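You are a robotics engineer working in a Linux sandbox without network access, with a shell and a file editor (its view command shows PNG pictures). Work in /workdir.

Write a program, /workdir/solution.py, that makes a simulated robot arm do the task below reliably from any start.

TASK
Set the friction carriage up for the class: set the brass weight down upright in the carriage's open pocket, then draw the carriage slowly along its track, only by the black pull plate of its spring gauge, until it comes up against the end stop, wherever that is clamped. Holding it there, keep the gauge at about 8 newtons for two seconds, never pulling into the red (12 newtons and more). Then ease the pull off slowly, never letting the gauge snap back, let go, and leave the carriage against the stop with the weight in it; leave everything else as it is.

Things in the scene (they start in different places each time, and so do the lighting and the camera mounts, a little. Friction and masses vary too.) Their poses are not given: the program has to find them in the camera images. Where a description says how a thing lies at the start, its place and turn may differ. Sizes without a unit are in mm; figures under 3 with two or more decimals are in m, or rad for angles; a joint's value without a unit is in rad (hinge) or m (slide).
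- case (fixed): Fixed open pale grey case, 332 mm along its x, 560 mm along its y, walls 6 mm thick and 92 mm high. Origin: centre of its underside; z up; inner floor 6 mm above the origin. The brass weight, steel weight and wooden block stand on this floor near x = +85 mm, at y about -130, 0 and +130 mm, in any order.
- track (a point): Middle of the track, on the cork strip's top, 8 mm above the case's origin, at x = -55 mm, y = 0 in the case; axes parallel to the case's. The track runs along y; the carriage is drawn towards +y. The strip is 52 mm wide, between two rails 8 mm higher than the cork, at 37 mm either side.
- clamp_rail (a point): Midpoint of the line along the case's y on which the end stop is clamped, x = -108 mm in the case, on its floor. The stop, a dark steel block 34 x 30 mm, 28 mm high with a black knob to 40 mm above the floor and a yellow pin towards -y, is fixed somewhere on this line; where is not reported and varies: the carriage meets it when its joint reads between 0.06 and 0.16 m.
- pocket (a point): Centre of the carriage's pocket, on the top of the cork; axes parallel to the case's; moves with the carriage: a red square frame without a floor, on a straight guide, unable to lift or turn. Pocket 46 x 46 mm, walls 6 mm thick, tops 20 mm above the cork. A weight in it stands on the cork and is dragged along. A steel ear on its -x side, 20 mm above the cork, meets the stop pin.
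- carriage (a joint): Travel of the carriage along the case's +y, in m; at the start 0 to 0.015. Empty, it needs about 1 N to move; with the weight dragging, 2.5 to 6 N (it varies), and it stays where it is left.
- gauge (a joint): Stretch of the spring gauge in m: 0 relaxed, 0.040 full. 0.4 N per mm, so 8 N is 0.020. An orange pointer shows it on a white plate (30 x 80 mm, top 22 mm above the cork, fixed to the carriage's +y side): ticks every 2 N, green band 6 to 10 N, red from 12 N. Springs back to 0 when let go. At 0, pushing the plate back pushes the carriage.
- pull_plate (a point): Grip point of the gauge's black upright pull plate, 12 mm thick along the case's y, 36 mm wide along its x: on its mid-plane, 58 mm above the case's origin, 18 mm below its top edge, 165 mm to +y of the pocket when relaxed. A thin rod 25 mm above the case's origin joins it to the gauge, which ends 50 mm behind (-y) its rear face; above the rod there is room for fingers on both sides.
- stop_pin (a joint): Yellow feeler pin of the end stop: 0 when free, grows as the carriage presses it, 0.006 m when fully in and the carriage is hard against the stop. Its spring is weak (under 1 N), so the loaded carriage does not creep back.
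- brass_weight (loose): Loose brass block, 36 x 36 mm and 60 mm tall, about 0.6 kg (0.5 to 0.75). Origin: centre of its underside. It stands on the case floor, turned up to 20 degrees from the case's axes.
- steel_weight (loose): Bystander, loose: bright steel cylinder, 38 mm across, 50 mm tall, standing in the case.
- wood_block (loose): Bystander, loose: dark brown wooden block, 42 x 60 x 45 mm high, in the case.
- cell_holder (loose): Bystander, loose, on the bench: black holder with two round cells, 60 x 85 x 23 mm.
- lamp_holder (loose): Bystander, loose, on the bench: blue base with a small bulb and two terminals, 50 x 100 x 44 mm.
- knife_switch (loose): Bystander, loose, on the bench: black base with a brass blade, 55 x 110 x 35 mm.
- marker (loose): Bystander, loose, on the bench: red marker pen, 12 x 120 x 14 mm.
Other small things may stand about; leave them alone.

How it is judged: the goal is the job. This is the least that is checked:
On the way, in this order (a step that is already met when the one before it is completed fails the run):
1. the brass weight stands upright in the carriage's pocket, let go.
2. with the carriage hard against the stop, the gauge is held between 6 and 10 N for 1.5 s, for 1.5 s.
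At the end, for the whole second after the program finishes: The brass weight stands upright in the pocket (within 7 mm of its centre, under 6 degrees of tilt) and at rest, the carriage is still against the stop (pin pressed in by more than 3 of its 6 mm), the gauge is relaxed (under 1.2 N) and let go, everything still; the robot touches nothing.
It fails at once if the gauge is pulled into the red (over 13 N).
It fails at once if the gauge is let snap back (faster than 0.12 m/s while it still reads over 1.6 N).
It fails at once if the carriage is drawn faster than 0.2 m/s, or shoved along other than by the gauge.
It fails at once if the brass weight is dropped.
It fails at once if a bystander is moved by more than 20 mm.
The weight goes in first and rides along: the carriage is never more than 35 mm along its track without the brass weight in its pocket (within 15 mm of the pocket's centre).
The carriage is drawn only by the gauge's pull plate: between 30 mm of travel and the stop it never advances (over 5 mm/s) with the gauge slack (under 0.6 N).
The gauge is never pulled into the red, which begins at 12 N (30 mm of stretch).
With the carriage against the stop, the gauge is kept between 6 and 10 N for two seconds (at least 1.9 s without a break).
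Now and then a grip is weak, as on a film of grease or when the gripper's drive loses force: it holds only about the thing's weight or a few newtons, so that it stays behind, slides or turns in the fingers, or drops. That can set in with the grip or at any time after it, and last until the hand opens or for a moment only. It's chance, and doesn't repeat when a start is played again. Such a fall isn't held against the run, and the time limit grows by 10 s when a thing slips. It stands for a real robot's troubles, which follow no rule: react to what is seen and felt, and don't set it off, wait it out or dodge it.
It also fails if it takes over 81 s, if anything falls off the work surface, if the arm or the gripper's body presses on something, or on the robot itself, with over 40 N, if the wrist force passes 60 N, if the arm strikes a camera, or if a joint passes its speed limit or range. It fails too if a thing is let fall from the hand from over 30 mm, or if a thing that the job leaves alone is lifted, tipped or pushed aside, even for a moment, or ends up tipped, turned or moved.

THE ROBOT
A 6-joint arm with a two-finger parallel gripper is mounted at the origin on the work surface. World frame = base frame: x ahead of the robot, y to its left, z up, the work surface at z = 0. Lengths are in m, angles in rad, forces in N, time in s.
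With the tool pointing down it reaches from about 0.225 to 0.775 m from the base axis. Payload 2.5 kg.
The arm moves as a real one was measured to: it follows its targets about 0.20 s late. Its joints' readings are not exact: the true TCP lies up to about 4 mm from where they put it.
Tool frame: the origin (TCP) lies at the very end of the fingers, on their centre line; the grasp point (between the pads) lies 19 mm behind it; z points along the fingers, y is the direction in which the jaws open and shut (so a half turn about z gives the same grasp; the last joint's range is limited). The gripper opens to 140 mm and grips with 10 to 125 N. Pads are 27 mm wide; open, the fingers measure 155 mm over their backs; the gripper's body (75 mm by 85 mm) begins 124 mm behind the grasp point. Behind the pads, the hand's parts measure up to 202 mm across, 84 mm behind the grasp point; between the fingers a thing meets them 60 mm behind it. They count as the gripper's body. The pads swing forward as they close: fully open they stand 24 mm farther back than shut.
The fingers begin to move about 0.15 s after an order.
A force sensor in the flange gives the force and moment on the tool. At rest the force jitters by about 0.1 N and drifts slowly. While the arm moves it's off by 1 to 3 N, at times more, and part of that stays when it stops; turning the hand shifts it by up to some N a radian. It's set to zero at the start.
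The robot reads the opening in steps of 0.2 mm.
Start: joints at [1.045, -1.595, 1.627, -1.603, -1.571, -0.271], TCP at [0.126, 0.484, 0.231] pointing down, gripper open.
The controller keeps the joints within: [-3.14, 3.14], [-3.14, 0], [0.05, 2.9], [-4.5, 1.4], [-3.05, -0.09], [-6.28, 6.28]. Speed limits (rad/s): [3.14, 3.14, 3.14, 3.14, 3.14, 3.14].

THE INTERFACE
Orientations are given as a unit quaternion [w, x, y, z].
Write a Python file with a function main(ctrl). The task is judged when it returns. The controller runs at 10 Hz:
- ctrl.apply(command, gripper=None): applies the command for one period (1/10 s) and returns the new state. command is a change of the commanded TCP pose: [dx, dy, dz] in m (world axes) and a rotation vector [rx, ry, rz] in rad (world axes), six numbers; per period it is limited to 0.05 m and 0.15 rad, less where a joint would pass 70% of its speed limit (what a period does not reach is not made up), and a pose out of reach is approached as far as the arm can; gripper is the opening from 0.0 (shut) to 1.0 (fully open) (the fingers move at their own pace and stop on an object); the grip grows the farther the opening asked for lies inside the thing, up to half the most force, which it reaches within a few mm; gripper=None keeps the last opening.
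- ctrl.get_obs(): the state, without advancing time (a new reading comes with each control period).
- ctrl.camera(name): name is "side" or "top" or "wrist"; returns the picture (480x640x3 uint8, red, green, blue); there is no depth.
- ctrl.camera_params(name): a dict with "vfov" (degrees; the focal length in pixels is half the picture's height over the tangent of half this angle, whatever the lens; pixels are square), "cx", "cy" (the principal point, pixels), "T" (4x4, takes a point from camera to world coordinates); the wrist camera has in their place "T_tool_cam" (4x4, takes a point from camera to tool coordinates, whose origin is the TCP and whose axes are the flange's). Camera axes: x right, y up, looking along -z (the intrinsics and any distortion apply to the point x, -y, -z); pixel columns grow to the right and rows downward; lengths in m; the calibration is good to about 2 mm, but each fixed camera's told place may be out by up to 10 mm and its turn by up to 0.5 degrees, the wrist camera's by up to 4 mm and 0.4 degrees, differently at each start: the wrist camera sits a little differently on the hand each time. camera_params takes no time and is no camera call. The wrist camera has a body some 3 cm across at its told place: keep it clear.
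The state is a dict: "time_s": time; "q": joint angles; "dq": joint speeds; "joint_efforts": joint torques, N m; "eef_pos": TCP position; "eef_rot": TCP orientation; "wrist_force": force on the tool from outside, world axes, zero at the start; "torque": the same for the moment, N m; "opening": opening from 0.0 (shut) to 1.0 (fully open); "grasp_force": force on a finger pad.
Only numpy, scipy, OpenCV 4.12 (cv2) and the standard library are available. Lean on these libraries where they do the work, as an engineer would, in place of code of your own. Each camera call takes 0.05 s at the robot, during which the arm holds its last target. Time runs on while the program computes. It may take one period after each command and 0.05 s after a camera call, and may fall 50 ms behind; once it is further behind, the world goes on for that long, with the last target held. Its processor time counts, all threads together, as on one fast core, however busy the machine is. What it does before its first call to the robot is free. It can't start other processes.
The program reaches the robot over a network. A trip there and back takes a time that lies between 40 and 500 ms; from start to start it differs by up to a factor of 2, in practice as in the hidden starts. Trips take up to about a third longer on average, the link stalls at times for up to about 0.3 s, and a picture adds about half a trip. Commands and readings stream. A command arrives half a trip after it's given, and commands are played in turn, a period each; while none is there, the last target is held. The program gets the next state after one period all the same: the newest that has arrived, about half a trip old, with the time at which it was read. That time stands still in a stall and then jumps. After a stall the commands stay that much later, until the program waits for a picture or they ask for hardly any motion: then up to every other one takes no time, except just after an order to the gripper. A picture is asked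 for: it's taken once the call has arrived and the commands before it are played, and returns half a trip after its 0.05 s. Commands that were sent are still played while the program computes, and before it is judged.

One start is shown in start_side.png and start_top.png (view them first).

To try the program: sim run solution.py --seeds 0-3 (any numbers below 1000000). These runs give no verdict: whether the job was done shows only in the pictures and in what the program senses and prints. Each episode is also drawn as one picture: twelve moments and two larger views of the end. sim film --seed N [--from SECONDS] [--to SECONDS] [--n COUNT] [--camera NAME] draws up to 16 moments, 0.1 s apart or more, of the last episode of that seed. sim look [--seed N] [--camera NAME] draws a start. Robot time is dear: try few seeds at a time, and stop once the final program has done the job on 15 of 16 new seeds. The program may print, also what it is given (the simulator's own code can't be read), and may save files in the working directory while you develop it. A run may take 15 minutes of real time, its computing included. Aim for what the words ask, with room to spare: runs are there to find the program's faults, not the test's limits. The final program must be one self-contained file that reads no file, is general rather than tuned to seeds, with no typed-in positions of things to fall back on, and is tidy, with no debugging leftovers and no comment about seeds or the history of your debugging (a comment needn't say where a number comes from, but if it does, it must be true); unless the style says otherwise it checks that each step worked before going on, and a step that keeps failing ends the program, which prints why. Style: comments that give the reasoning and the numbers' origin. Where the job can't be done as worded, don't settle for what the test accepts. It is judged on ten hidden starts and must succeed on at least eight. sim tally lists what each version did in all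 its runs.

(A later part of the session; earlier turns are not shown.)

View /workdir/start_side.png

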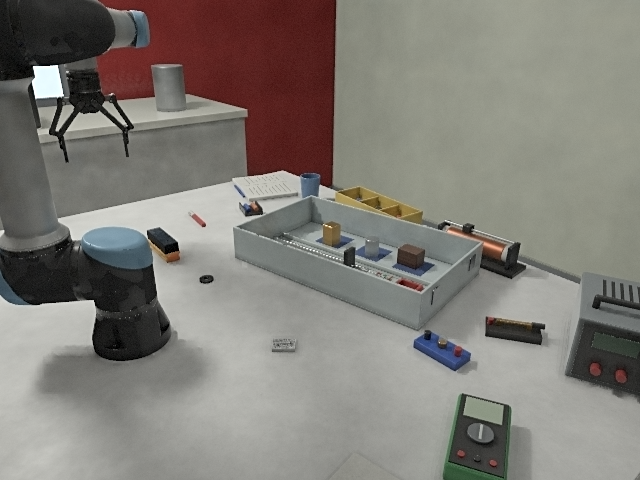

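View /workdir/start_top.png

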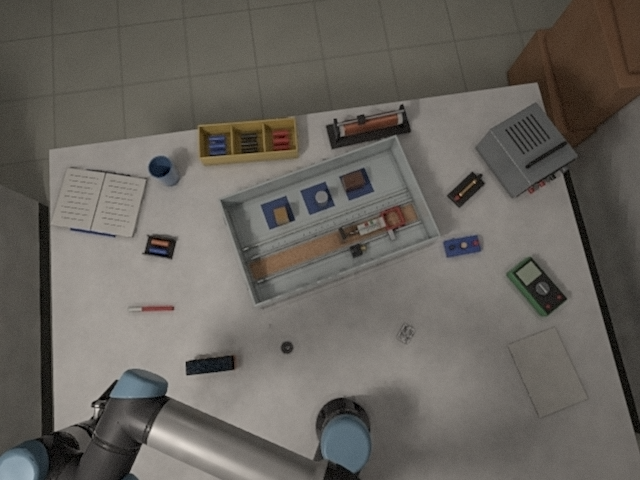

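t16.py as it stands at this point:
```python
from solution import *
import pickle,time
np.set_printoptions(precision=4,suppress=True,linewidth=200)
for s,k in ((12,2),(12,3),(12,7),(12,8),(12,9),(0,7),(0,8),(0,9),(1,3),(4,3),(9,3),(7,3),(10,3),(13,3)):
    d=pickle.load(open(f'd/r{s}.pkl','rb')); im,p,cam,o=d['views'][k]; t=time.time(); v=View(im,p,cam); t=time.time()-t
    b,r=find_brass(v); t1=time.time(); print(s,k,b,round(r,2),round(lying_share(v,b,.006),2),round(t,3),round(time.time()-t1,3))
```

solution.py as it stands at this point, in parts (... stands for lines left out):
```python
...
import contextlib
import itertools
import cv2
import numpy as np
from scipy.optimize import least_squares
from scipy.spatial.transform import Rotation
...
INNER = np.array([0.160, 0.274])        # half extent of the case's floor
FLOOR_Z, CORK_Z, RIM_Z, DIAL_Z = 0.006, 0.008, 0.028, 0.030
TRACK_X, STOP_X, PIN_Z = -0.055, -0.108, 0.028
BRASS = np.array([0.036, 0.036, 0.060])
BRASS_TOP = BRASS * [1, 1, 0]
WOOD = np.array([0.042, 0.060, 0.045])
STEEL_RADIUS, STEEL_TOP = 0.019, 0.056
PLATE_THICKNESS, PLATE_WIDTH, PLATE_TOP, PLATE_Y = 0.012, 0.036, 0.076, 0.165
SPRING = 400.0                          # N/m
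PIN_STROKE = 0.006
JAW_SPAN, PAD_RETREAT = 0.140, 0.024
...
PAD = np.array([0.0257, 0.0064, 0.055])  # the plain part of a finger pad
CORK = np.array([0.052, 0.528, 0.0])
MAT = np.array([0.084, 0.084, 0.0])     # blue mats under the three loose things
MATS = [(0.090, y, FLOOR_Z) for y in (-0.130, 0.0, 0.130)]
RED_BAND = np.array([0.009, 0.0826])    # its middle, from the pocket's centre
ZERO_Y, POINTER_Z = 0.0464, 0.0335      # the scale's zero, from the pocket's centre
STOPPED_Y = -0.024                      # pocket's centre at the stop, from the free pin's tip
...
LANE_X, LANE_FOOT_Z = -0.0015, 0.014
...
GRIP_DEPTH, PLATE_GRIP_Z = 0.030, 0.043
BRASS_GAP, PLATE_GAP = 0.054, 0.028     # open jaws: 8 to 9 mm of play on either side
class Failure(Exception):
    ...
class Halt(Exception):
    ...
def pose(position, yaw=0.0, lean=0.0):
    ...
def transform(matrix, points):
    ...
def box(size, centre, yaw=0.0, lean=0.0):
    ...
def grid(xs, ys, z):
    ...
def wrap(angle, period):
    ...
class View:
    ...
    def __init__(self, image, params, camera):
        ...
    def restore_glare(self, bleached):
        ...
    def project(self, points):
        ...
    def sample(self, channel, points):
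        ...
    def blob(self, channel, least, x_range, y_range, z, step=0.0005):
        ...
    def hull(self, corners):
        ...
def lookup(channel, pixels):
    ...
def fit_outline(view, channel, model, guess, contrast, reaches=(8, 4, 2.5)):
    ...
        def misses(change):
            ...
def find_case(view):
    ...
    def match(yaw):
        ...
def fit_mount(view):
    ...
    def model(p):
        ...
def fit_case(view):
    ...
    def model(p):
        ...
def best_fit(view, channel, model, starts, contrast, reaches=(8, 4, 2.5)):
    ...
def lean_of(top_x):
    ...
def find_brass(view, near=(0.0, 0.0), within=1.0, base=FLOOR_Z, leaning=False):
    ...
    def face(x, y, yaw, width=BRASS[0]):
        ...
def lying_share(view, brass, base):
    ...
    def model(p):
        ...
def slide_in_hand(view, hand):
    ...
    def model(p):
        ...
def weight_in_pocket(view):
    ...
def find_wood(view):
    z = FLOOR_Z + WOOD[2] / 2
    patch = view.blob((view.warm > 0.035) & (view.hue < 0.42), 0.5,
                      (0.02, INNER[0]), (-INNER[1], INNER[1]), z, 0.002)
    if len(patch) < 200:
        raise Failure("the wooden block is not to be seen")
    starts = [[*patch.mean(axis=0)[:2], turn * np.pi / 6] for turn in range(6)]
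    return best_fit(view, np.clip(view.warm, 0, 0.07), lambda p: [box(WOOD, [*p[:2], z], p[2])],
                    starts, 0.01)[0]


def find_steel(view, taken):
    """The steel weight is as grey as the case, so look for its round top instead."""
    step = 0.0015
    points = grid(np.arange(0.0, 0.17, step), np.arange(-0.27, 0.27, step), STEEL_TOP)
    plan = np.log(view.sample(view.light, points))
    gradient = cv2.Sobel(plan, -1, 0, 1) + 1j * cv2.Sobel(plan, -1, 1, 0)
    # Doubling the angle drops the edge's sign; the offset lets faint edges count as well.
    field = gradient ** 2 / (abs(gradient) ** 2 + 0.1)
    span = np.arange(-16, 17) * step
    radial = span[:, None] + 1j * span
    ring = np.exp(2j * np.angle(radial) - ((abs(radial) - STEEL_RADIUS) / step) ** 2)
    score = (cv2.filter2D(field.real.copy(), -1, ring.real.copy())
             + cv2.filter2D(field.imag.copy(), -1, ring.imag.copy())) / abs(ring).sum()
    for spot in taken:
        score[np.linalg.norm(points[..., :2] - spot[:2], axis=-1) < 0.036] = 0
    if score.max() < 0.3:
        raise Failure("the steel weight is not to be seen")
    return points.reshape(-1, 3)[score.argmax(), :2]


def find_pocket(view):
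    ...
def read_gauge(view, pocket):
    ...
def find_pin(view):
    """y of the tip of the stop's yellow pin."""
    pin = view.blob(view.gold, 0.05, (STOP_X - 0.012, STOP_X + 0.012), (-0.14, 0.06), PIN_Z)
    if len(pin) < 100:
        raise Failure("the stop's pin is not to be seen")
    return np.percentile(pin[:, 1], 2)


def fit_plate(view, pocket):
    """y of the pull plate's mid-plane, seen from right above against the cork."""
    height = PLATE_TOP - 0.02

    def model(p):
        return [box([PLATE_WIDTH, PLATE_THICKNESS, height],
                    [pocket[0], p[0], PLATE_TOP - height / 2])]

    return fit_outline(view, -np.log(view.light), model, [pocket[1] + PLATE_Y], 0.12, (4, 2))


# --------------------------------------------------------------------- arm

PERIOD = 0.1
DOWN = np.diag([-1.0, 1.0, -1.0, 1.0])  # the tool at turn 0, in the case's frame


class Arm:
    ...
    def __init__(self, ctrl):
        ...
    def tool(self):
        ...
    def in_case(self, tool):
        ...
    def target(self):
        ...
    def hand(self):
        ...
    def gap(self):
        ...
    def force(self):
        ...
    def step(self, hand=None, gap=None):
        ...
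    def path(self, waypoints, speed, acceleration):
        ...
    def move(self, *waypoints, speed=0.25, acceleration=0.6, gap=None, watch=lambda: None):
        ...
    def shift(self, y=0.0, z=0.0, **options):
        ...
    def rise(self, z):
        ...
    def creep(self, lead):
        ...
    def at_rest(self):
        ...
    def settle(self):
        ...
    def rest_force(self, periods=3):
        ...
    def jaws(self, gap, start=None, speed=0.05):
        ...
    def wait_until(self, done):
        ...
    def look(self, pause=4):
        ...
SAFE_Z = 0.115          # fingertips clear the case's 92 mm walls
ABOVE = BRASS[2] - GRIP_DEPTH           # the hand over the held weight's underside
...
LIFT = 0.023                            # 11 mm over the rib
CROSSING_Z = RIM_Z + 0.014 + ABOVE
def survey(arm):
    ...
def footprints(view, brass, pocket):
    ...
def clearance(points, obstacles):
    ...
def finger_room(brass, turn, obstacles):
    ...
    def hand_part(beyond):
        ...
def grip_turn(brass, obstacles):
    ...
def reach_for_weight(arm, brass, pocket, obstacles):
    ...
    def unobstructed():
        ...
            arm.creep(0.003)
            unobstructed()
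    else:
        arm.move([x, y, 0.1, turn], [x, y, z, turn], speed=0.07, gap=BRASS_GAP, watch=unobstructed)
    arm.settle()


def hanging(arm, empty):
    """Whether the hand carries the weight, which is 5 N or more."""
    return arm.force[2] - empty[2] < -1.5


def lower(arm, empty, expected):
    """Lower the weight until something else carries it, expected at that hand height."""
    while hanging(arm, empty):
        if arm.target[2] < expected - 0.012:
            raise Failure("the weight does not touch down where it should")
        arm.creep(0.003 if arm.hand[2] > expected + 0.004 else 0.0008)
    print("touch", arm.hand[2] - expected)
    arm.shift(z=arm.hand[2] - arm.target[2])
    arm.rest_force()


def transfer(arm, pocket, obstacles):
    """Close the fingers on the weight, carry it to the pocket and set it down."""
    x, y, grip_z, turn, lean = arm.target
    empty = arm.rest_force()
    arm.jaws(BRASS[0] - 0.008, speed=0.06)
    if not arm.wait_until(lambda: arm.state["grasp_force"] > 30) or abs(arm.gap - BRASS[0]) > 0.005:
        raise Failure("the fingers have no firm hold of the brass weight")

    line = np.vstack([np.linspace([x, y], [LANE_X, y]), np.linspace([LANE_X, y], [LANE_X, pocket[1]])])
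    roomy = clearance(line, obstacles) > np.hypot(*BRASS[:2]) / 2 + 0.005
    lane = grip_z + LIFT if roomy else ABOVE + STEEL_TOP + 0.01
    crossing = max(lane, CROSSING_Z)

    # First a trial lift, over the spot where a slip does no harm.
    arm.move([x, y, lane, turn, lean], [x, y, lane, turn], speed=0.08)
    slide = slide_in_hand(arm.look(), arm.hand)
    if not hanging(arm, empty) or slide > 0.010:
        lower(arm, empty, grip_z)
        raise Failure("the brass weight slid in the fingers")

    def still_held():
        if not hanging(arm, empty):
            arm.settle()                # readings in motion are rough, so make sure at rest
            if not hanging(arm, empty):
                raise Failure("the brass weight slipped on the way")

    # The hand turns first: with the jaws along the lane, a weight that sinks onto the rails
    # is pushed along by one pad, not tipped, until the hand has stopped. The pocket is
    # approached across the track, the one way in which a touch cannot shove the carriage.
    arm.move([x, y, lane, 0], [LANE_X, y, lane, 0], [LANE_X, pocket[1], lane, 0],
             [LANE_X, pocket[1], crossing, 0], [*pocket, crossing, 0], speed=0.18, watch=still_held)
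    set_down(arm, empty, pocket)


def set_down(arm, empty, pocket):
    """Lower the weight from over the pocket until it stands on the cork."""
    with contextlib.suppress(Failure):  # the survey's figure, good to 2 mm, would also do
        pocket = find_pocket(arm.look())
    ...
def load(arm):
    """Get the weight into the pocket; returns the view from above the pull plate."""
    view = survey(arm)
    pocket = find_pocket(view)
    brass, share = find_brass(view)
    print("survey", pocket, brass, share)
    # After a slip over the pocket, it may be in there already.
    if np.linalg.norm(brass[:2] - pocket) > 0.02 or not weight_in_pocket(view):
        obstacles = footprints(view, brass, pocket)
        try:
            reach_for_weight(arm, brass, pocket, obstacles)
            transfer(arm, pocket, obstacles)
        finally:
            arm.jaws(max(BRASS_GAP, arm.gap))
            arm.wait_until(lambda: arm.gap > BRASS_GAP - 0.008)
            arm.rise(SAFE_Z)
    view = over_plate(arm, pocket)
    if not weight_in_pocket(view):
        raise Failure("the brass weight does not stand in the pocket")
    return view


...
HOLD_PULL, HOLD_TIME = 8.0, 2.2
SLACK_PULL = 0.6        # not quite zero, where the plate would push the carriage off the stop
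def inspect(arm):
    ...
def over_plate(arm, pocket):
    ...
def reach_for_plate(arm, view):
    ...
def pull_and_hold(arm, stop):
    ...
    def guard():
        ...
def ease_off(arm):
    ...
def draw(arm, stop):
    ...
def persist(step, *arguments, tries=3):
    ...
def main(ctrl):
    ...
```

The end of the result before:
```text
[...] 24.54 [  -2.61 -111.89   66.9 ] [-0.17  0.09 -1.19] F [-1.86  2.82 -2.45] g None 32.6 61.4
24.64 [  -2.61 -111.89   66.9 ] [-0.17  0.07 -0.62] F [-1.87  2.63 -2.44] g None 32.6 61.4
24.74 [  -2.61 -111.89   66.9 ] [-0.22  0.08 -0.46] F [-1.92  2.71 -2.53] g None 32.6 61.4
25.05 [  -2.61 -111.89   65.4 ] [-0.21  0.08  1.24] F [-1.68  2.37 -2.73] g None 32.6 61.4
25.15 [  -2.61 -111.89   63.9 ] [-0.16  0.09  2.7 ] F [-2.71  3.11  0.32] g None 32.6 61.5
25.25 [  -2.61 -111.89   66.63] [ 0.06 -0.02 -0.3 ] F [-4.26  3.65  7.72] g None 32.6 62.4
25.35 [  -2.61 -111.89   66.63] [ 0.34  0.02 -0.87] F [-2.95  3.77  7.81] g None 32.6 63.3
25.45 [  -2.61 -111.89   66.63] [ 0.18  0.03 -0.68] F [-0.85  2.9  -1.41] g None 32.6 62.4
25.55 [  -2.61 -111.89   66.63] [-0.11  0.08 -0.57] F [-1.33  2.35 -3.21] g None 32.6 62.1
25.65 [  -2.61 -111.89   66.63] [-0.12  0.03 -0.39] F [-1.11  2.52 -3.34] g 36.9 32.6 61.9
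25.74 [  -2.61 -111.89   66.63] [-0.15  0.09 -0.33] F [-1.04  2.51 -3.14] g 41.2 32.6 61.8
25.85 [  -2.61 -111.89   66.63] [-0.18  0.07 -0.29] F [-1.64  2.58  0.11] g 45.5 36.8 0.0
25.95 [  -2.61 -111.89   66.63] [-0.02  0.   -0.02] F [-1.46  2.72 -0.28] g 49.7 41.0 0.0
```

```bash
cd /workdir; python3 - <<'E'
import re
s=open('p1.py').read()+open('p2.py').read()
a=s.index("def hanging"); b=s.index("def lower(")
s=s[:a]+'''def carried(arm, empty):
    """How much of the weight (5 to 7.5 N) hangs on the hand, given the empty hand's reading."""
    return empty[2] - arm.force[2]


'''+s[b:]
s=s.replace("while hanging(arm, empty):","while carried(arm, empty) > 1.5:")
a=s.index("    # First a trial lift"); b=s.index("    # The hand turns first")
s=s[:a]+'''    # First a trial lift, over the spot where a slip does no harm.
    arm.move([x, y, lane, turn, lean], [x, y, lane, turn], speed=0.08)
    slide = slide_in_hand(arm.look(), arm.hand)
    weight, gap = carried(arm, empty), arm.gap
    if weight < 3.5 or slide > 0.010:
        lower(arm, empty, grip_z)
        raise Failure("the brass weight slid in the fingers")

    def slipped():
        """A weak grip still bears some load; the pads also close up as the weight slides out."""
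        return carried(arm, empty) < 0.7 * weight or arm.gap < gap - 0.0007

    def still_held():
        if slipped():
            arm.settle()                # readings in motion are rough, so make sure at rest
            if slipped():
                lower(arm, empty, ABOVE + FLOOR_Z)
                raise Failure("the brass weight slipped on the way")

'''+s[b:]
s=re.sub(r'\n *print\("(slide|in pocket|hover|touch|survey|gauge|plate|end)",.*','',s)
s=s.replace("    brass, share = find_brass(view)\n","    brass, _ = find_brass(view)\n")
open('solution.py','w').write(s)
E
cat solution.py; awk 'length>105' solution.py
```

```text
"""Load the friction carriage with the brass weight and draw it to its stop.

The top camera finds the case; all finer measurements come from the wrist
camera, whose mount is first calibrated on the finger pads. Once the case is
found, everything is expressed in the case's frame. Units: m, rad, N, s.
"""
import contextlib
import itertools

import cv2
import numpy as np
from scipy.optimize import least_squares
from scipy.spatial.transform import Rotation

# Sizes from the task description; heights are above the case's underside.
INNER = np.array([0.160, 0.274])        # half extent of the case's floor
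FLOOR_Z, CORK_Z, RIM_Z, DIAL_Z = 0.006, 0.008, 0.028, 0.030
TRACK_X, STOP_X, PIN_Z = -0.055, -0.108, 0.028
BRASS = np.array([0.036, 0.036, 0.060])
BRASS_TOP = BRASS * [1, 1, 0]
WOOD = np.array([0.042, 0.060, 0.045])
STEEL_RADIUS, STEEL_TOP = 0.019, 0.056
PLATE_THICKNESS, PLATE_WIDTH, PLATE_TOP, PLATE_Y = 0.012, 0.036, 0.076, 0.165
SPRING = 400.0                          # N/m
PIN_STROKE = 0.006
JAW_SPAN, PAD_RETREAT = 0.140, 0.024

# Sizes measured in wrist pictures.
PAD = np.array([0.0257, 0.0064, 0.055])  # the plain part of a finger pad
CORK = np.array([0.052, 0.528, 0.0])
MAT = np.array([0.084, 0.084, 0.0])     # blue mats under the three loose things
MATS = [(0.090, y, FLOOR_Z) for y in (-0.130, 0.0, 0.130)]
RED_BAND = np.array([0.009, 0.0826])    # its middle, from the pocket's centre
ZERO_Y, POINTER_Z = 0.0464, 0.0335      # the scale's zero, from the pocket's centre
STOPPED_Y = -0.024                      # pocket's centre at the stop, from the free pin's tip
# The lane along which the weight is carried lies between the pull plate and the bystanders,
# over the 33 mm channel between the near rail and a rib (18 mm high, found by touch).
LANE_X, LANE_FOOT_Z = -0.0015, 0.014

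# Chosen grips. The weight is held by its top 30 mm, which leaves the fingertips 10 mm above
# the pocket's walls; on the pull plate they stay about 10 mm above the pointer's rod.
GRIP_DEPTH, PLATE_GRIP_Z = 0.030, 0.043
BRASS_GAP, PLATE_GAP = 0.054, 0.028     # open jaws: 8 to 9 mm of play on either side


class Failure(Exception):
    """A step did not work but may be tried again; the message says why."""


class Halt(Exception):
    """The job cannot go on."""


# ---------------------------------------------------------------- geometry

def pose(position, yaw=0.0, lean=0.0):
    """Turned about z, then leaning towards +x."""
    matrix = np.eye(4)
    matrix[:3, :3] = Rotation.from_euler("zy", [yaw, lean]).as_matrix()
    matrix[:3, 3] = position
    return matrix


def transform(matrix, points):
    return np.asarray(points) @ matrix[:3, :3].T + matrix[:3, 3]


def box(size, centre, yaw=0.0, lean=0.0):
    """The eight corners of a box."""
    signs = np.array(list(itertools.product((-0.5, 0.5), repeat=3)))
    return transform(pose(centre, yaw, lean), signs * size)


def grid(xs, ys, z):
    x, y = np.meshgrid(xs, ys, indexing="ij")
    return np.stack([x, y, np.full_like(x, z)], axis=-1)


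def wrap(angle, period):
    return (angle + period / 2) % period - period / 2


# ------------------------------------------------------------------ vision

class View:
    """A picture, split into colour channels, and the camera pose it was taken from."""

    def __init__(self, image, params, camera):
        self.camera = camera
        self.focal = image.shape[0] / 2 / np.tan(np.radians(params["vfov"]) / 2)
        self.centre = np.array([params["cx"], params["cy"]])
        # Most of the scene is grey, which gives the colour of the light.
        rgb = cv2.GaussianBlur(image.astype(np.float32), (0, 0), 0.7)
        some = rgb[::8, ::8].reshape(-1, 3)
        level = some.mean(axis=1)
        grey = (np.ptp(some, axis=1) < 0.2 * level) & (level > 60) & (level < 235)
        tint = np.median(some[grey] / level[grey, None], axis=0)
        r, g, b = (channel / k for channel, k in zip(cv2.split(rgb), tint))
        # Ratios, so that shadows hardly show; the offset calms the noise in black parts.
        total = r + g + b + 30
        self.light = total / 765
        self.warm = (r - b) / total     # cork, wood, brass; blue is negative
        # Of warm things; measured: wood 0.3, cork 0.42, brass 0.54 to 0.64.
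        self.hue = np.where(self.warm > 0.035, (g - b) / np.maximum(r - b, 1), 0)
        # Differences, which a white sheen does not change and whose edges blur does not shift.
        self.red = (r - g) / 255        # green is negative
        self.gold = (g - b - 0.6 * (r - g)) / 255
        self.restore_glare(rgb[..., 0] > 240)

    def restore_glare(self, bleached):
        """Glare can bleach the weight's top; a bleached patch with a golden rim is still brass."""
        # The opening drops the thin, bright rails.
        patches = cv2.morphologyEx(bleached.astype(np.uint8), cv2.MORPH_OPEN,
                                   cv2.getStructuringElement(cv2.MORPH_ELLIPSE, (9, 9)))
        count, labels = cv2.connectedComponents(cv2.dilate(patches, np.ones((7, 7))))
        rims = np.where(bleached, 0, labels).ravel()
        golden = np.bincount(rims, self.gold.ravel(), count) > 0.04 * np.bincount(rims, minlength=count)
        golden[0] = False
        self.gold[cv2.dilate((golden[labels] & bleached).astype(np.uint8), np.ones((3, 3))) > 0] = 0.25

    def project(self, points):
        local = (points - self.camera[:3, 3]) @ self.camera[:3, :3]
        return self.centre + self.focal * local[..., :2] * [1, -1] / -local[..., 2:]

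    def sample(self, channel, points):
        return lookup(channel, self.project(points))

    def blob(self, channel, least, x_range, y_range, z, step=0.0005):
        """Points of the plane at height z in the largest patch above half the channel's peak."""
        points = grid(np.arange(*x_range, step), np.arange(*y_range, step), z)
        values = self.sample(channel.astype(np.float32), points)
        mask = (values > max(values.max() / 2, least)).astype(np.uint8)
        mask = cv2.morphologyEx(mask, cv2.MORPH_OPEN, np.ones((3, 3)))
        count, labels, stats, _ = cv2.connectedComponentsWithStats(mask)
        if count < 2:
            return np.empty((0, 3))
        return points[labels == 1 + np.argmax(stats[1:, cv2.CC_STAT_AREA])]

    def hull(self, corners):
        """Indices of the corners that make up a convex body's outline."""
        pixels = self.project(corners).astype(np.float32)
        return cv2.convexHull(pixels, returnPoints=False).ravel()


def lookup(channel, pixels):
    pixels = pixels.astype(np.float32)
    return cv2.remap(channel, pixels[..., 0], pixels[..., 1], cv2.INTER_LINEAR,
                     borderMode=cv2.BORDER_REPLICATE)


def fit_outline(view, channel, model, guess, contrast, reaches=(8, 4, 2.5)):
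    """Fit convex bodies to the places where the channel falls off outwards.

    model(params) gives the bodies' corners. Edges are sought along the outline's
    normals, up to each of the reaches (pixels) in turn; a robust loss discounts
    hidden parts. Returns the parameters and the share of the outline that was found.
    """
    params = np.array(guess, float)
    share = 0.0
    for reach in reaches:
        bodies = np.array(model(params))
        pixels = view.project(bodies.reshape(-1, 3))
        mixes, normals = [], []
        for k, corners in enumerate(bodies):
            ring = view.hull(corners) + k * len(corners)
            for i, j in zip(ring, np.roll(ring, -1)):
                along = pixels[j] - pixels[i]
                length = np.linalg.norm(along)
                for t in np.arange(2.0, length - 1.9, max(2.0, length / 60)) / length:
                    mix = np.zeros(len(pixels))
                    mix[[i, j]] = 1 - t, t
                    mixes.append(mix)
                    normals.append([along[1] / length, -along[0] / length])
        if len(mixes) < 12:
            return params, 0.0
        mixes, normals = np.array(mixes), np.array(normals)
        spots = mixes @ pixels
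        offsets = np.arange(-reach - 1, reach + 1.01, 0.25)
        profiles = lookup(channel, spots[:, None] + offsets[:, None] * normals[:, None])
        drop = profiles[:, :-8] - profiles[:, 8:]         # over 2 pixels
        peak = drop.max(axis=1, keepdims=True)
        near = abs(np.arange(drop.shape[1]) - drop.argmax(axis=1)[:, None]) <= 6
        weights = np.clip(drop - 0.6 * peak, 0, None) * near + 1e-9
        targets = (spots * normals).sum(axis=1) + weights @ offsets[4:-4] / weights.sum(axis=1)
        seen = peak[:, 0] > contrast
        if seen.sum() < 12:
            return params, 0.0

        def misses(change):
            outline = mixes @ view.project(np.reshape(model(params + change), (-1, 3)))
            return ((outline * normals).sum(axis=1) - targets)[seen]

        # The changes are small, so the misses are linear in them; that saves much time.
        base = misses(0.0)
        slope = np.transpose([(misses(e * 1e-5) - base) / 1e-5 for e in np.eye(len(params))])
        fit = least_squares(lambda change: base + slope @ change, np.zeros(len(params)),
                            lambda _: slope.copy(), loss="cauchy", f_scale=reach / 4,
                            x_scale=0.1, ftol=1e-4)
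        if np.max(abs(slope @ fit.x)) > 4 * reach:
            return params, 0.0
        params, share = params + fit.x, np.sum(abs(fit.fun) < 1.0) / len(seen)
    return params, share


def find_case(view):
    """Rough pose of the case: match the cork strip and the blue mats in the top view."""
    step = 0.004
    xs, ys = np.arange(0.15, 0.92, step), np.arange(-0.6, 0.6, step)
    scene = np.clip(view.sample(view.warm, grid(xs, ys, CORK_Z)), -0.18, 0.18)
    rows, columns = 45, 75
    patch = grid(np.arange(-rows, rows + 1) * step, np.arange(-columns, columns + 1) * step, 0.0)

    def match(yaw):
        local = transform(pose([0, 0, 0], -yaw), patch)[..., :2]
        template = np.all(abs(local - [TRACK_X, 0]) < CORK[:2] / 2, axis=-1).astype(np.float32)
        for mat in MATS:
            template -= np.all(abs(local - mat[:2]) < MAT[:2] / 2, axis=-1)
        _, score, _, (j, i) = cv2.minMaxLoc(cv2.matchTemplate(scene, template, cv2.TM_CCOEFF_NORMED))
        return score, xs[i + rows], ys[j + columns], yaw

    yaw = max(map(match, np.radians(np.arange(-60, 61, 6))))[3]
    score, x, y, yaw = max(map(match, yaw + np.radians(np.arange(-4, 5))))
    if score < 0.45:
        raise Failure("the top camera does not show the case")
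    return pose([x, y, 0], yaw)


def fit_mount(view):
    """Correction of the wrist camera's told pose, from a tool-frame view of the open pads."""
    pads = [box(PAD, [0, side * (JAW_SPAN + PAD[1]) / 2, -PAD_RETREAT - PAD[2] / 2])
            for side in (-1, 1)]

    def model(p):
        return [transform(pose(p[:3], p[3]), pad) for pad in pads]

    starts = itertools.product((-0.003, 0.003), (0.0,), (-0.006, -0.002, 0.002), (0.0,))
    params, share = best_fit(view, -view.light, model, starts, 0.04, (6, 3, 2))
    if share < 0.45:
        raise Failure("the finger pads are not to be seen in the wrist camera")
    return np.linalg.inv(pose(params[:3], params[3]))


def fit_case(view):
    """Correction of the case's frame from the outlines of the cork strip and the mats."""
    shapes = [box(CORK, [TRACK_X, 0, CORK_Z])] + [box(MAT, mat) for mat in MATS]

    def model(p):
        frame = pose(p[:3], p[3])
        return [transform(frame, shape) for shape in shapes]

    # The height is free too: the known sizes show the error of the arm's height reading.
    params, share = fit_outline(view, np.minimum(abs(view.warm), 0.15), model, np.zeros(4),
                                0.03, (18, 8, 4, 2.5))
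    if share < 0.4:
        raise Failure("the wrist camera does not show the track where it should be")
    return pose(params[:3], params[3])


def best_fit(view, channel, model, starts, contrast, reaches=(8, 4, 2.5)):
    return max((fit_outline(view, channel, model, start, contrast, reaches) for start in starts),
               key=lambda fit: fit[1])


def lean_of(top_x):
    """The lean of a weight whose foot is caught in the lane, from where its top is."""
    return np.arcsin(np.clip((top_x - LANE_X) / BRASS[2], -0.45, 0.45))


def find_brass(view, near=(0.0, 0.0), within=1.0, base=FLOOR_Z, leaning=False):
    """(x, y, yaw, width) of the brass weight standing at height base, and the share seen.

    Only the top face is used: the sides mirror their surroundings and lose their colour.
    The width is left free, as the rounded edges make it seem up to 3 mm less in some lights.
    """
    step, top = 0.002, base + BRASS[2]
    low = np.maximum(np.subtract(near[:2], within), -INNER)
    high = np.minimum(np.add(near[:2], within), INNER)
    points = grid(np.arange(low[0], high[0], step), np.arange(low[1], high[1], step), top)
    # The most golden disc of the weight's size; the cap keeps the small pin from winning.
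    golden = np.clip(view.sample(view.gold / view.light, points), 0, 0.2)
    disc = cv2.getStructuringElement(cv2.MORPH_ELLIPSE, (19, 19))
    score = cv2.filter2D(golden, -1, disc / disc.sum(), borderType=cv2.BORDER_CONSTANT)
    x, y, _ = points.reshape(-1, 3)[score.argmax()]

    def face(x, y, yaw, width=BRASS[0]):
        lean = lean_of(x) if leaning else 0.0
        return [box([width, width, 0], [x, y, base + BRASS[2] * np.cos(lean)], yaw, lean)]

    starts = [[x, y, turn * np.pi / 6] for turn in range(3)]
    rough, _ = best_fit(view, view.gold, lambda p: face(*p), starts, 0.012)
    return fit_outline(view, view.gold, lambda p: face(*p), [*rough, BRASS[0]], 0.012, (4, 2.5))


def lying_share(view, brass, base):
    """How well a long side, facing up, fits where the weight's top was taken to be."""
    z = base + BRASS[0]
    ray = np.append(brass[:2], base + BRASS[2]) - view.camera[:3, 3]
    spot = view.camera[:3, 3] + ray * (z - view.camera[2, 3]) / ray[2]

    def model(p):
        return [box([BRASS[2], BRASS[0], 0], p[:3], p[3])]

    starts = [[*(spot + shift * np.array([np.cos(yaw), np.sin(yaw), 0])), yaw]
              for yaw in brass[2] + np.array([0, np.pi / 2]) for shift in (-0.01, 0.0, 0.01)]
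    return best_fit(view, view.gold, model, starts, 0.012)[1]


def slide_in_hand(view, hand):
    """How far the held weight is seen to have sunk in the fingers, good to about 5 mm."""
    def model(p):
        return [box(BRASS_TOP, [hand[0], hand[1], hand[2] + GRIP_DEPTH - p[0]], hand[3])]

    (slide,), share = best_fit(view, view.gold, model, [[0.0], [0.01], [0.02]], 0.012, (4, 2.5))
    return slide if share > 0.3 else 0.0


def weight_in_pocket(view):
    """Whether the weight's top is over the pocket; on the rim, it would seem 3 mm too wide."""
    pocket = find_pocket(view)
    brass, share = find_brass(view, pocket, 0.06, CORK_Z)
    return share > 0.45 and np.max(abs(brass[:2] - pocket)) < 0.008 and brass[3] < BRASS[0] + 0.002


def find_wood(view):
    z = FLOOR_Z + WOOD[2] / 2
    patch = view.blob((view.warm > 0.035) & (view.hue < 0.42), 0.5,
< truncated lines 327-504 >
...e(self, periods=3):
        """The force reading at rest. It drifts with motion, so only changes from it are used."""
        readings = []
        for _ in range(periods):
            self.step()
            readings.append(self.force)
        return np.mean(readings, axis=0)

    def jaws(self, gap, start=None, speed=0.05):
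        """Run the fingers to a gap at a set speed, which the gripper itself does not offer."""
        start = self.gap if start is None else start
        for value in np.linspace(start, gap, 2 + int(abs(gap - start) / speed / PERIOD))[1:]:
            self.step(gap=value)

    def wait_until(self, done):
        """True once done() holds; gives up after the longest delay of link and gripper."""
        for _ in range(15):
            if done():
                return True
            self.step()
        return False

    def look(self, pause=4):
        """A wrist picture with the hand at rest; the pause covers the arm's lag."""
        for _ in range(pause):
            self.step()
        image = self.ctrl.camera("wrist")
        self.state = self.ctrl.get_obs()
        if not self.at_rest():
            self.settle()
            image = self.ctrl.camera("wrist")
            self.state = self.ctrl.get_obs()
        return View(image, self.lens, np.linalg.inv(self.case) @ self.tool() @ self.mount)


# ------------------------------------------------------- loading the weight

SAFE_Z = 0.115          # fingertips clear the case's 92 mm walls
ABOVE = BRASS[2] - GRIP_DEPTH           # the hand over the held weight's underside
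# The weight is carried low, so that a slip is only a short fall.
LIFT = 0.023                            # 11 mm over the rib
CROSSING_Z = RIM_Z + 0.014 + ABOVE


def survey(arm):
    """Look at the whole case from above, fingers shut out of the way, and refine its frame."""
    arm.move([0.095, 0.0, 0.25, 0.0], speed=0.35, gap=0.0)
    view = arm.look()
    correction = fit_case(view)
    arm.case = arm.case @ correction
    view.camera = np.linalg.inv(correction) @ view.camera
    return view


def footprints(view, brass, pocket):
    """Outlines of the tall things in the case: the two bystanders and the pull plate."""
    wood = find_wood(view)
    steel = find_steel(view, [brass, wood])
    angles = np.linspace(0, 2 * np.pi, 24, endpoint=False)
    shapes = [box(WOOD, [*wood[:2], 0], wood[2])[:, :2],
              box([PLATE_WIDTH, PLATE_THICKNESS, 0], [pocket[0], pocket[1] + PLATE_Y, 0])[:, :2],
              steel + STEEL_RADIUS * np.transpose([np.cos(angles), np.sin(angles)])]
    return [cv2.convexHull(shape.astype(np.float32)) for shape in shapes]


def clearance(points, obstacles):
    return min(-cv2.pointPolygonTest(shape, point, True) for shape in obstacles for point in points)


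def finger_room(brass, turn, obstacles):
    """The least distance of the fingers, round the weight at this turn, from anything else."""
    def hand_part(beyond):
        out = BRASS_GAP / 2 + beyond
        part = grid(np.linspace(-0.0135, 0.0135, 5), np.linspace(-out, out, 9), 0.0)
        return transform(pose([*brass[:2], 0], turn), part).reshape(-1, 3)[:, :2]

    # The knuckles stand out 31 mm from the pads' faces, but pass just above the walls' tops,
    # so they may overhang a little.
    pads, knuckles = hand_part(0.009), hand_part(0.031)
    return min(clearance(pads, obstacles), np.min(INNER - abs(pads)),
               np.min(INNER - abs(knuckles)) + 0.015)


def grip_turn(brass, obstacles):
    """The smaller turn that fits a pair of faces, unless it is tight and the other is better."""
    small = wrap(brass[2], np.pi / 2)
    turns = small, small - np.copysign(np.pi / 2, small)
    return max(turns, key=lambda turn: min(finger_room(brass, turn, obstacles), 0.015))


def reach_for_weight(arm, brass, pocket, obstacles):
    """Put the open fingers round the weight, in its place or where it has slipped to."""
    astray = brass[0] < LANE_X + BRASS[0]
    on_rim = np.max(abs(brass[:2] - pocket)) < 0.025
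    in_lane = abs(brass[0] - LANE_X) < BRASS[0] and not on_rim
    base = RIM_Z if on_rim else LANE_FOOT_Z if in_lane else FLOOR_Z
    turn = 0.0 if in_lane else grip_turn(brass, obstacles)
    arm.move([*brass[:2], SAFE_Z, turn], gap=0.075)
    view = arm.look()
    brass, share = find_brass(view, brass, 0.06, base, leaning=in_lane)
    if share < 0.5 or (share < 0.8 and lying_share(view, brass, base) > share):
        raise Failure("the brass weight is not seen to stand on its foot")
    turn += wrap(brass[2] - turn, np.pi / 2)
    if finger_room(brass, turn, obstacles) < 0.002:
        raise Failure("there is no room for the fingers beside the brass weight")
    lean = lean_of(brass[0]) if in_lane else 0.0
    x, y, z = brass[0] - GRIP_DEPTH * np.sin(lean), brass[1], base + ABOVE * np.cos(lean)
    before = arm.force

    def unobstructed():
        if arm.force[2] - before[2] > 10:
            raise Failure("the fingers met something on the way down")

    if astray:      # its pose is less sure, so feel the way down beside it
        arm.move([x, y, SAFE_Z, turn, lean], [x, y, z + 0.04, turn, lean], speed=0.1, gap=BRASS_GAP)
        while arm.target[2] > z:
            arm.creep(0.003)
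            unobstructed()
    else:
        arm.move([x, y, 0.1, turn], [x, y, z, turn], speed=0.07, gap=BRASS_GAP, watch=unobstructed)
    arm.settle()


def carried(arm, empty):
    """How much of the weight (5 to 7.5 N) hangs on the hand, given the empty hand's reading."""
    return empty[2] - arm.force[2]


def lower(arm, empty, expected):
    """Lower the weight until something else carries it, expected at that hand height."""
    while carried(arm, empty) > 1.5:
        if arm.target[2] < expected - 0.012:
            raise Failure("the weight does not touch down where it should")
        arm.creep(0.003 if arm.hand[2] > expected + 0.004 else 0.0008)
    arm.shift(z=arm.hand[2] - arm.target[2])
    arm.rest_force()


def transfer(arm, pocket, obstacles):
    """Close the fingers on the weight, carry it to the pocket and set it down."""
    x, y, grip_z, turn, lean = arm.target
    empty = arm.rest_force()
    arm.jaws(BRASS[0] - 0.008, speed=0.06)
    if not arm.wait_until(lambda: arm.state["grasp_force"] > 30) or abs(arm.gap - BRASS[0]) > 0.005:
        raise Failure("the fingers have no firm hold of the brass weight")

    line = np.vstack([np.linspace([x, y], [LANE_X, y]), np.linspace([LANE_X, y], [LANE_X, pocket[1]])])
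    roomy = clearance(line, obstacles) > np.hypot(*BRASS[:2]) / 2 + 0.005
    lane = grip_z + LIFT if roomy else ABOVE + STEEL_TOP + 0.01
    crossing = max(lane, CROSSING_Z)

    # First a trial lift, over the spot where a slip does no harm.
    arm.move([x, y, lane, turn, lean], [x, y, lane, turn], speed=0.08)
    slide = slide_in_hand(arm.look(), arm.hand)
    weight, gap = carried(arm, empty), arm.gap
    if weight < 3.5 or slide > 0.010:
        lower(arm, empty, grip_z)
        raise Failure("the brass weight slid in the fingers")

    def slipped():
        """A weak grip still bears some load; the pads also close up as the weight slides out."""
        return carried(arm, empty) < 0.7 * weight or arm.gap < gap - 0.0007

    def still_held():
        if slipped():
            arm.settle()                # readings in motion are rough, so make sure at rest
            if slipped():
                lower(arm, empty, ABOVE + FLOOR_Z)
                raise Failure("the brass weight slipped on the way")

    # The hand turns first: with the jaws along the lane, a weight that sinks onto the rails
    # is pushed along by one pad, not tipped, until the hand has stopped. The pocket is
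    # approached across the track, the one way in which a touch cannot shove the carriage.
    arm.move([x, y, lane, 0], [LANE_X, y, lane, 0], [LANE_X, pocket[1], lane, 0],
             [LANE_X, pocket[1], crossing, 0], [*pocket, crossing, 0], speed=0.18, watch=still_held)
    set_down(arm, empty, pocket)


def set_down(arm, empty, pocket):
    """Lower the weight from over the pocket until it stands on the cork."""
    with contextlib.suppress(Failure):  # the survey's figure, good to 2 mm, would also do
        pocket = find_pocket(arm.look())
    x, y = pocket - (arm.hand - arm.target)[:2]         # allow for the arm's sag
    seated, z = ABOVE + CORK_Z, arm.target[2]
    # The jaws centre the weight along the track, but it can shift or tilt across it.
    for aside in (0.0, -0.004, 0.004):
        arm.rise(z)
        arm.move([x + aside, y, z, 0])
        arm.settle()
        lower(arm, empty, seated)
        # An early touch means that it has slid down in the fingers, or is on the rim.
        if arm.hand[2] < seated + 0.008 or weight_in_pocket(arm.look()):
            return
        z = arm.target[2] + 0.005
    raise Failure("the brass weight catches on the pocket's rim")


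def load(arm):
    """Get the weight into the pocket; returns the view from above the pull plate."""
    view = survey(arm)
    pocket = find_pocket(view)
    brass, _ = find_brass(view)
    # After a slip over the pocket, it may be in there already.
    if np.linalg.norm(brass[:2] - pocket) > 0.02 or not weight_in_pocket(view):
        obstacles = footprints(view, brass, pocket)
        try:
            reach_for_weight(arm, brass, pocket, obstacles)
            transfer(arm, pocket, obstacles)
        finally:
            arm.jaws(max(BRASS_GAP, arm.gap))
            arm.wait_until(lambda: arm.gap > BRASS_GAP - 0.008)
            arm.rise(SAFE_Z)
    view = over_plate(arm, pocket)
    if not weight_in_pocket(view):
        raise Failure("the brass weight does not stand in the pocket")
    return view


# ----------------------------------------------------- drawing the carriage

HOLD_PULL, HOLD_TIME = 8.0, 2.2
SLACK_PULL = 0.6        # not quite zero, where the plate would push the carriage off the stop


def inspect(arm):
    """The pocket's place along the track, and the gauge's reading."""
    view = arm.look()
    pocket = find_pocket(view)
    return pocket[1], read_gauge(view, pocket)


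def over_plate(arm, pocket):
    """Look from right above the pull plate, where there is no parallax along the track."""
    arm.move([pocket[0], pocket[1] + PLATE_Y, SAFE_Z, 0], gap=PLATE_GAP)
    return arm.look()


def reach_for_plate(arm, view):
    pocket = find_pocket(view)
    (plate,), share = fit_plate(view, pocket)
    if share < 0.3 or abs(plate - pocket[1] - PLATE_Y) > 0.003:
        plate = pocket[1] + PLATE_Y     # lost in a shadow; the gauge is relaxed, so this is near
    # 1 mm ahead: any error then stretches the gauge a little and does not shove the carriage.
    spot = [pocket[0], plate + 0.001]
    arm.move([*spot, 0.1, 0], [*spot, PLATE_GRIP_Z, 0], speed=0.08)
    arm.settle()


def pull_and_hold(arm, stop):
    """Grip the plate, draw the carriage until the pocket is at y = stop, and hold the pull there."""
    rest = arm.rest_force()
    # Closing 2 mm into the plate gives about 30 N: firm, yet able to yield sideways.
    arm.jaws(PLATE_THICKNESS + 0.004)
    arm.jaws(PLATE_THICKNESS - 0.002, PLATE_THICKNESS + 0.004, speed=0.012)
    if not arm.wait_until(lambda: arm.state["grasp_force"] > 20):
        raise Failure("the fingers have no firm hold of the pull plate")

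    def guard():
        force = arm.force - rest
        if abs(arm.gap - PLATE_THICKNESS) > 0.003 or arm.state["grasp_force"] < 10:
            raise Failure("the grip on the pull plate gives way")
        if -force[1] > 11.5 or np.hypot(force[0], force[2]) > 25:
            raise Failure(f"unexpected force on the hand: {np.round(force, 1)} N")

    # The force sensor is off by up to 3 N, too much for a band of +-2 N, so the travel is
    # planned from pictures, in legs that end short of the goal and get slower.
    y, pull = inspect(arm)
    for short, speed in ((0.020, 0.025), (0.003, 0.012)):
        travel = stop - y + (HOLD_PULL - pull) / SPRING - short
        if travel > 0:
            arm.shift(y=travel, speed=speed, acceleration=0.05, watch=guard)
            y, pull = inspect(arm)
    for _ in range(6):
        if abs(pull - HOLD_PULL) > 0.4:
            arm.shift(y=(HOLD_PULL - pull) / SPRING, speed=0.01, watch=guard)
            y, pull = inspect(arm)
            continue
        # Drag and pin together take under 7 N, so only the stop should hold against this pull.
        if abs(y - stop) > 0.005:
            raise Failure("the carriage is stuck away from the stop")
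        start, before = arm.state["time_s"], y
        while arm.state["time_s"] < start + HOLD_TIME:
            arm.step()
            guard()
        y, pull = inspect(arm)
        if abs(pull - HOLD_PULL) < 1 and abs(y - before) < 0.001:
            print(f"Held {pull:.1f} N against the stop.")
            return y
    raise Failure("the gauge does not stay at 8 N")


def ease_off(arm):
    """Take the pull back slowly to next to nothing, then let go of the plate and rise."""
    for _ in range(6):
        _, pull = persist(inspect, arm)
        if pull < SLACK_PULL + 0.4:
            break
        # Fingers that were forced apart close again on the way, which takes travel too.
        forced = max(arm.gap - PLATE_THICKNESS, 0) / 2
        arm.shift(y=(SLACK_PULL - pull) / SPRING - forced, speed=0.012, acceleration=0.05)
    else:
        raise Halt("the gauge does not relax, so the plate cannot be let go")
    # Slowly at first, so that the plate follows the rear finger and does not snap.
    loose = arm.gap + 0.007
    arm.jaws(loose, speed=0.015)
    arm.jaws(max(PLATE_GAP, loose), loose)
    arm.wait_until(lambda: arm.gap > PLATE_GAP - 0.004)
    arm.rise(SAFE_Z)


def draw(arm, stop):
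    """Draw, hold and let go; starts and ends above the pull plate."""
    reach_for_plate(arm, arm.look(pause=0))
    try:
        held_at = pull_and_hold(arm, stop)
    finally:
        ease_off(arm)
    view = arm.look()
    pocket = find_pocket(view)
    if pocket[1] < held_at - 0.002:
        raise Failure("the carriage has left the stop")
    return view


def persist(step, *arguments, tries=3):
    """Run a step, which leaves the hand open and clear if it fails, until it works."""
    for _ in range(tries):
        try:
            return step(*arguments)
        except Failure as reason:
            print(f"{step.__name__}: {reason}.")
    raise Halt(f"{step.__name__} failed {tries} times")


def main(ctrl):
    try:
        arm = persist(Arm, ctrl)
        view = persist(load, arm, tries=4)
        view = persist(draw, arm, find_pin(view) + STOPPED_Y)
        if not weight_in_pocket(view) or read_gauge(view, find_pocket(view)) > 1.0:
            raise Halt("at the end, the weight or the gauge is not as it should be")
        print("Done: the loaded carriage rests against the stop with the gauge relaxed.")
    except (Failure, Halt) as reason:
        print(f"Stopped: {reason}.")
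```

```bash
cd /workdir; python3 - <<'E'
s=open('solution.py').read()
a=s.index("def fit_plate"); b=s.index("# --------------------------------------------------------------------- arm")
s=s[:a]+s[b:]
a=s.index("def reach_for_plate"); b=s.index("def pull_and_hold")
s=s[:a]+'''def reach_for_plate(arm):
    """Put the open fingers on either side of the plate of the relaxed gauge."""
    x, y = find_pocket(arm.look(pause=0))
    # 1 mm ahead: any error then stretches the gauge a little and does not shove the carriage.
    y += PLATE_Y + 0.001
    arm.move([x, y, 0.1, 0], [x, y, PLATE_GRIP_Z, 0], speed=0.08)
    arm.settle()


'''+s[b:]
s=s.replace("reach_for_plate(arm, arm.look(pause=0))","reach_for_plate(arm)")
a=s.index("def over_plate"); b=s.index("def reach_for_plate")
s=s[:a]+s[b:]
s=s.replace("    view = over_plate(arm, pocket)\n","    arm.move([pocket[0], pocket[1] + PLATE_Y, SAFE_Z, 0], gap=PLATE_GAP)\n    view = arm.look()\n")
s=s.replace("PIN_STROKE = 0.006\n","").replace("PLATE_THICKNESS, PLATE_WIDTH, PLATE_TOP, PLATE_Y = 0.012, 0.036, 0.076, 0.165","PLATE_THICKNESS, PLATE_WIDTH, PLATE_Y = 0.012, 0.036, 0.165")
s=s.replace('''# The lane along which the weight is carried lies between the pull plate and the bystanders,
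# over the 33 mm channel between the near rail and a rib (18 mm high, found by touch).
''','''
# The weight is carried along a lane between the pull plate and the bystanders. Below it are the
# near rail and a rib (18 mm high, found by touch), about 33 mm apart: if the 36 mm weight slips
# out here it should land on both. LANE_FOOT_Z lies between that and leaning into the gap.
''')
s=s.replace("LIFT = 0.023                            # 11 mm over the rib\nCROSSING_Z = RIM_Z + 0.014 + ABOVE","LIFT = 0.023                            # in the lane, 11 mm over the rib\nCROSSING_Z = RIM_Z + 0.014 + ABOVE      # 14 mm over the pocket's walls")
s=s.replace('''"""Run a step, which leaves the hand open and clear if it fails, until it works."""''','''"""Repeat a step until it works; a step that fails leaves things fit for another try."""''')
s=s.replace('''    line = np.vstack''','''    # If a neighbour is too close to the way, the weight goes over it instead.
    line = np.vstack''')
a=s.index("def best_fit"); b=s.index("def lean_of"); bf=s[a:b]; s=s[:a]+s[b:]
s=s.replace("def find_case(",bf+"def find_case(")
s=s.replace("def find_wood(view):\n",'def find_wood(view):\n    """(x, y, yaw) of the wooden block."""\n')
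open('solution.py','w').write(s)
E
sed -n '318,490p' solution.py
sed -e 's/^    if score.max() < 0.3:/    print("steel",round(score.max(),2),end=" ")\n&/' -e 's/^    if share < 0.4:/    print("case",round(share,2),params.round(4)[2],end=" ")\n&/' -e 's/^    if share < 0.45:/    print("mount",round(share,2),end=" ")\n&/' -e 's/^    if len(patch) < 200:/    print("wood",len(patch),end=" ")\n&/'  solution.py > sol_dbg.py
cat > t18.py <<'E'
from sol_dbg import *
import pickle
for s in range(15):
    d=pickle.load(open(f'd/r{s}.pkl','rb')); im,p,cam,o=d['views'][1]; fit_mount(View(im,p,cam))
    im,p,cam,o=d['views'][2]; v=View(im,p,cam); fit_case(v); b,_=find_brass(v); footprints(v,b,find_pocket(v)); print(d['case'][:3,3].round(4))
E
python3 t18.py; python3 -m pyflakes solution.py
```

```text
def weight_in_pocket(view):
    """Whether the weight's top is over the pocket; on the rim, it would seem 3 mm too wide."""
    pocket = find_pocket(view)
    brass, share = find_brass(view, pocket, 0.06, CORK_Z)
    return share > 0.45 and np.max(abs(brass[:2] - pocket)) < 0.008 and brass[3] < BRASS[0] + 0.002


def find_wood(view):
    """(x, y, yaw) of the wooden block."""
    z = FLOOR_Z + WOOD[2] / 2
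    patch = view.blob((view.warm > 0.035) & (view.hue < 0.42), 0.5,
                      (0.02, INNER[0]), (-INNER[1], INNER[1]), z, 0.002)
    if len(patch) < 200:
        raise Failure("the wooden block is not to be seen")
    starts = [[*patch.mean(axis=0)[:2], turn * np.pi / 6] for turn in range(6)]
    return best_fit(view, np.clip(view.warm, 0, 0.07), lambda p: [box(WOOD, [*p[:2], z], p[2])],
                    starts, 0.01)[0]


def find_steel(view, taken):
    """The steel weight is as grey as the case, so look for its round top instead."""
    step = 0.0015
    points = grid(np.arange(0.0, 0.17, step), np.arange(-0.27, 0.27, step), STEEL_TOP)
    plan = np.log(view.sample(view.light, points))
    gradient = cv2.Sobel(plan, -1, 0, 1) + 1j * cv2.Sobel(plan, -1, 1, 0)
    # Doubling the angle drops the edge's sign; the offset lets faint edges count as well.
    field = gradient ** 2 / (abs(gradient) ** 2 + 0.1)
    span = np.arange(-16, 17) * step
    radial = span[:, None] + 1j * span
    ring = np.exp(2j * np.angle(radial) - ((abs(radial) - STEEL_RADIUS) / step) ** 2)
    score = (cv2.filter2D(field.real.copy(), -1, ring.real.copy())
             + cv2.filter2D(field.imag.copy(), -1, ring.imag.copy())) / abs(ring).sum()
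    for spot in taken:
        score[np.linalg.norm(points[..., :2] - spot[:2], axis=-1) < 0.036] = 0
    if score.max() < 0.3:
        raise Failure("the steel weight is not to be seen")
    return points.reshape(-1, 3)[score.argmax(), :2]


def find_pocket(view):
    """(x, y) of the pocket, from the gauge's red band: neither weight nor pointer hides that.

    The green band next to it, the only green thing in the case, tells it from the red frame.
    """
    across = (TRACK_X - 0.002, TRACK_X + 0.018)
    green = view.blob(-view.red, 0.03, across, (-0.2, 0.12), DIAL_Z)
    if len(green) < 40:
        raise Failure("the gauge's green band is not to be seen")
    y = green[:, 1].mean()
    red = view.blob(view.red, 0.03, across, (y + 0.004, y + 0.03), DIAL_Z)
    if len(red) < 250:
        raise Failure("the gauge's red band is not to be seen")
    return red.mean(axis=0)[:2] - RED_BAND


def read_gauge(view, pocket):
    """The pull in N: where the orange pointer stands on the scale."""
    stretch = np.arange(-0.006, 0.042, 0.00025)
    # The half of the dial with the ticks, away from the coloured bands.
    strip = grid(pocket[0] + np.arange(-0.010, -0.003, 0.001), pocket[1] + ZERO_Y + stretch, POINTER_Z)
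    profile = view.sample(view.red, strip).mean(axis=0)
    profile -= np.median(profile)
    if profile.max() < 0.025:
        raise Failure("the gauge's pointer is not to be seen")
    return SPRING * np.average(stretch, weights=np.clip(profile - profile.max() / 2, 0, None))


def find_pin(view):
    """y of the tip of the stop's yellow pin."""
    pin = view.blob(view.gold, 0.05, (STOP_X - 0.012, STOP_X + 0.012), (-0.14, 0.06), PIN_Z)
    if len(pin) < 100:
        raise Failure("the stop's pin is not to be seen")
    return np.percentile(pin[:, 1], 2)


# --------------------------------------------------------------------- arm

PERIOD = 0.1
DOWN = np.diag([-1.0, 1.0, -1.0, 1.0])  # the tool at turn 0, in the case's frame


class Arm:
    """Moves the downward-pointing hand and takes pictures, in the case's frame.

    A hand pose is (x, y, z, turn, lean); a waypoint may leave out the lean. At turn 0
    the jaws work along the track and the camera is on the stop's side, from where it
    sees gauge and stop together.
    """

    def __init__(self, ctrl):
        self.ctrl = ctrl
        self.state = ctrl.get_obs()
        self.lens = ctrl.camera_params("wrist")
        told = self.lens["T_tool_cam"]
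        top = ctrl.camera_params("top")
        self.case = find_case(View(ctrl.camera("top"), top, top["T"]))
        self.mount = fit_mount(View(ctrl.camera("wrist"), self.lens, told)) @ told
        self.command = self.tool()      # commands are changes, so their sum is kept here

    def tool(self):
        """The measured TCP pose in the world."""
        matrix = pose(self.state["eef_pos"])
        matrix[:3, :3] = Rotation.from_quat(self.state["eef_rot"], scalar_first=True).as_matrix()
        return matrix

    def in_case(self, tool):
        m = np.linalg.inv(self.case) @ tool @ DOWN
        return np.array([*m[:3, 3], np.arctan2(m[1, 0], m[1, 1]), np.arctan2(m[0, 2], m[2, 2])])

    @property
    def target(self):
        return self.in_case(self.command)

    @property
    def hand(self):
        return self.in_case(self.tool())

    @property
    def gap(self):
        return self.state["opening"] * JAW_SPAN

    @property
    def force(self):
        return self.case[:3, :3].T @ self.state["wrist_force"]

    def step(self, hand=None, gap=None):
        goal = self.command if hand is None else self.case @ pose(hand[:3], *hand[3:]) @ DOWN
        turn = Rotation.from_matrix(goal[:3, :3] @ self.command[:3, :3].T).as_rotvec()
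        self.state = self.ctrl.apply(np.append(goal[:3, 3] - self.command[:3, 3], turn),
                                     None if gap is None else gap / JAW_SPAN)
        self.command = goal

    def path(self, waypoints, speed, acceleration):
        """One pose per period along straight legs, easing in and out."""
        points = np.array([np.append(point, 0)[:5] for point in (self.target, *waypoints)])
        # A radian counts as 0.25 m: at the top speed used that is 0.14 rad a period.
        legs = np.linalg.norm(np.diff(points, axis=0) * [1, 1, 1, 0.25, 0.25], axis=1)
        marks = np.cumsum(np.append(0, legs))
        speed = min(speed, np.sqrt(marks[-1] * acceleration) + 1e-6)
        cruise = np.ones(max(1, int(np.ceil(marks[-1] / speed / PERIOD))))
        ramp = np.ones(max(1, int(np.ceil(speed / acceleration / PERIOD))))
        progress = np.cumsum(np.convolve(cruise, ramp))
        return np.transpose([np.interp(progress / progress[-1] * marks[-1], marks, c) for c in points.T])

    def move(self, *waypoints, speed=0.25, acceleration=0.6, gap=None, watch=lambda: None):
        """Follow the waypoints; watch() runs every period and may raise to break off."""
        for hand in self.path(waypoints, speed, acceleration):
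            self.step(hand, gap)
            watch()

    def shift(self, y=0.0, z=0.0, **options):
        self.move(self.target + [0, y, z, 0, 0], **options)

    def rise(self, z):
        self.shift(z=max(z - self.target[2], 0.0), speed=0.15)

    def creep(self, lead):
        """One period downwards, with the target no more than lead below the reading.

        That bounds the force of a contact (12 N per mm) however late the readings come.
        """
        drop = np.clip(self.target[2] - self.hand[2] + lead, 0.0001, 0.0015)
        self.step(self.target - [0, 0, drop, 0, 0])

    def at_rest(self):
        """The arm gives about 1 mm per 12 N, so under load it rests a little off its target."""
        return (np.linalg.norm(self.hand[:3] - self.target[:3]) < 0.003
                and np.max(abs(self.state["dq"])) < 0.012)

    def settle(self):
        """Wait until the readings, which come late, show the hand resting at its target."""
        for _ in range(25):
            if self.at_rest():
mount 0.71 case 0.92 -0.0 wood 780 steel 0.88 [ 5.584e-01 -6.700e-02  3.000e-04]
mount 0.69 case 0.94 -0.0 wood 588 steel 0.75 [5.325e-01 1.157e-01 1.000e-04]
mount 0.68 case 0.9 -0.0 wood 718 steel 0.79 [ 5.629e-01 -6.160e-02  5.000e-04]
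mount 0.71 case 0.94 0.0 wood 684 steel 0.79 [ 5.855e-01 -4.890e-02  2.000e-04]
mount 0.67 case 0.85 -0.0 wood 688 steel 0.86 [ 5.417e-01 -3.220e-02  1.000e-04]
mount 0.67 case 0.89 0.0 wood 736 steel 0.83 [0.5454 0.0398 0.0009]
mount 0.71 case 0.9 0.0 wood 663 steel 0.87 [ 5.688e-01 -1.360e-02  2.000e-04]
mount 0.68 case 0.88 -0.0 wood 721 steel 0.8 [0.5694 0.1068 0.    ]
mount 0.68 case 0.91 0.0 wood 695 steel 0.88 [ 5.206e-01  1.199e-01 -2.000e-04]
mount 0.69 case 0.91 0.0 wood 652 steel 0.82 [ 0.6134 -0.1256  0.0023]
mount 0.68 case 0.94 0.0 wood 643 steel 0.74 [ 5.69e-01 -6.60e-02  5.00e-04]
mount 0.7 case 0.92 0.0 wood 683 steel 0.86 [ 5.318e-01 -4.500e-02  2.000e-04]
mount 0.7 case 0.93 -0.0 wood 678 steel 0.87 [0.5712 0.0782 0.0011]
mount 0.7 case 0.9 -0.0 wood 725 steel 0.88 [0.6043 0.0578 0.0021]
mount 0.72 case 0.82 0.0 wood 604 steel 0.83 [0.59   0.1035 0.0014]
```

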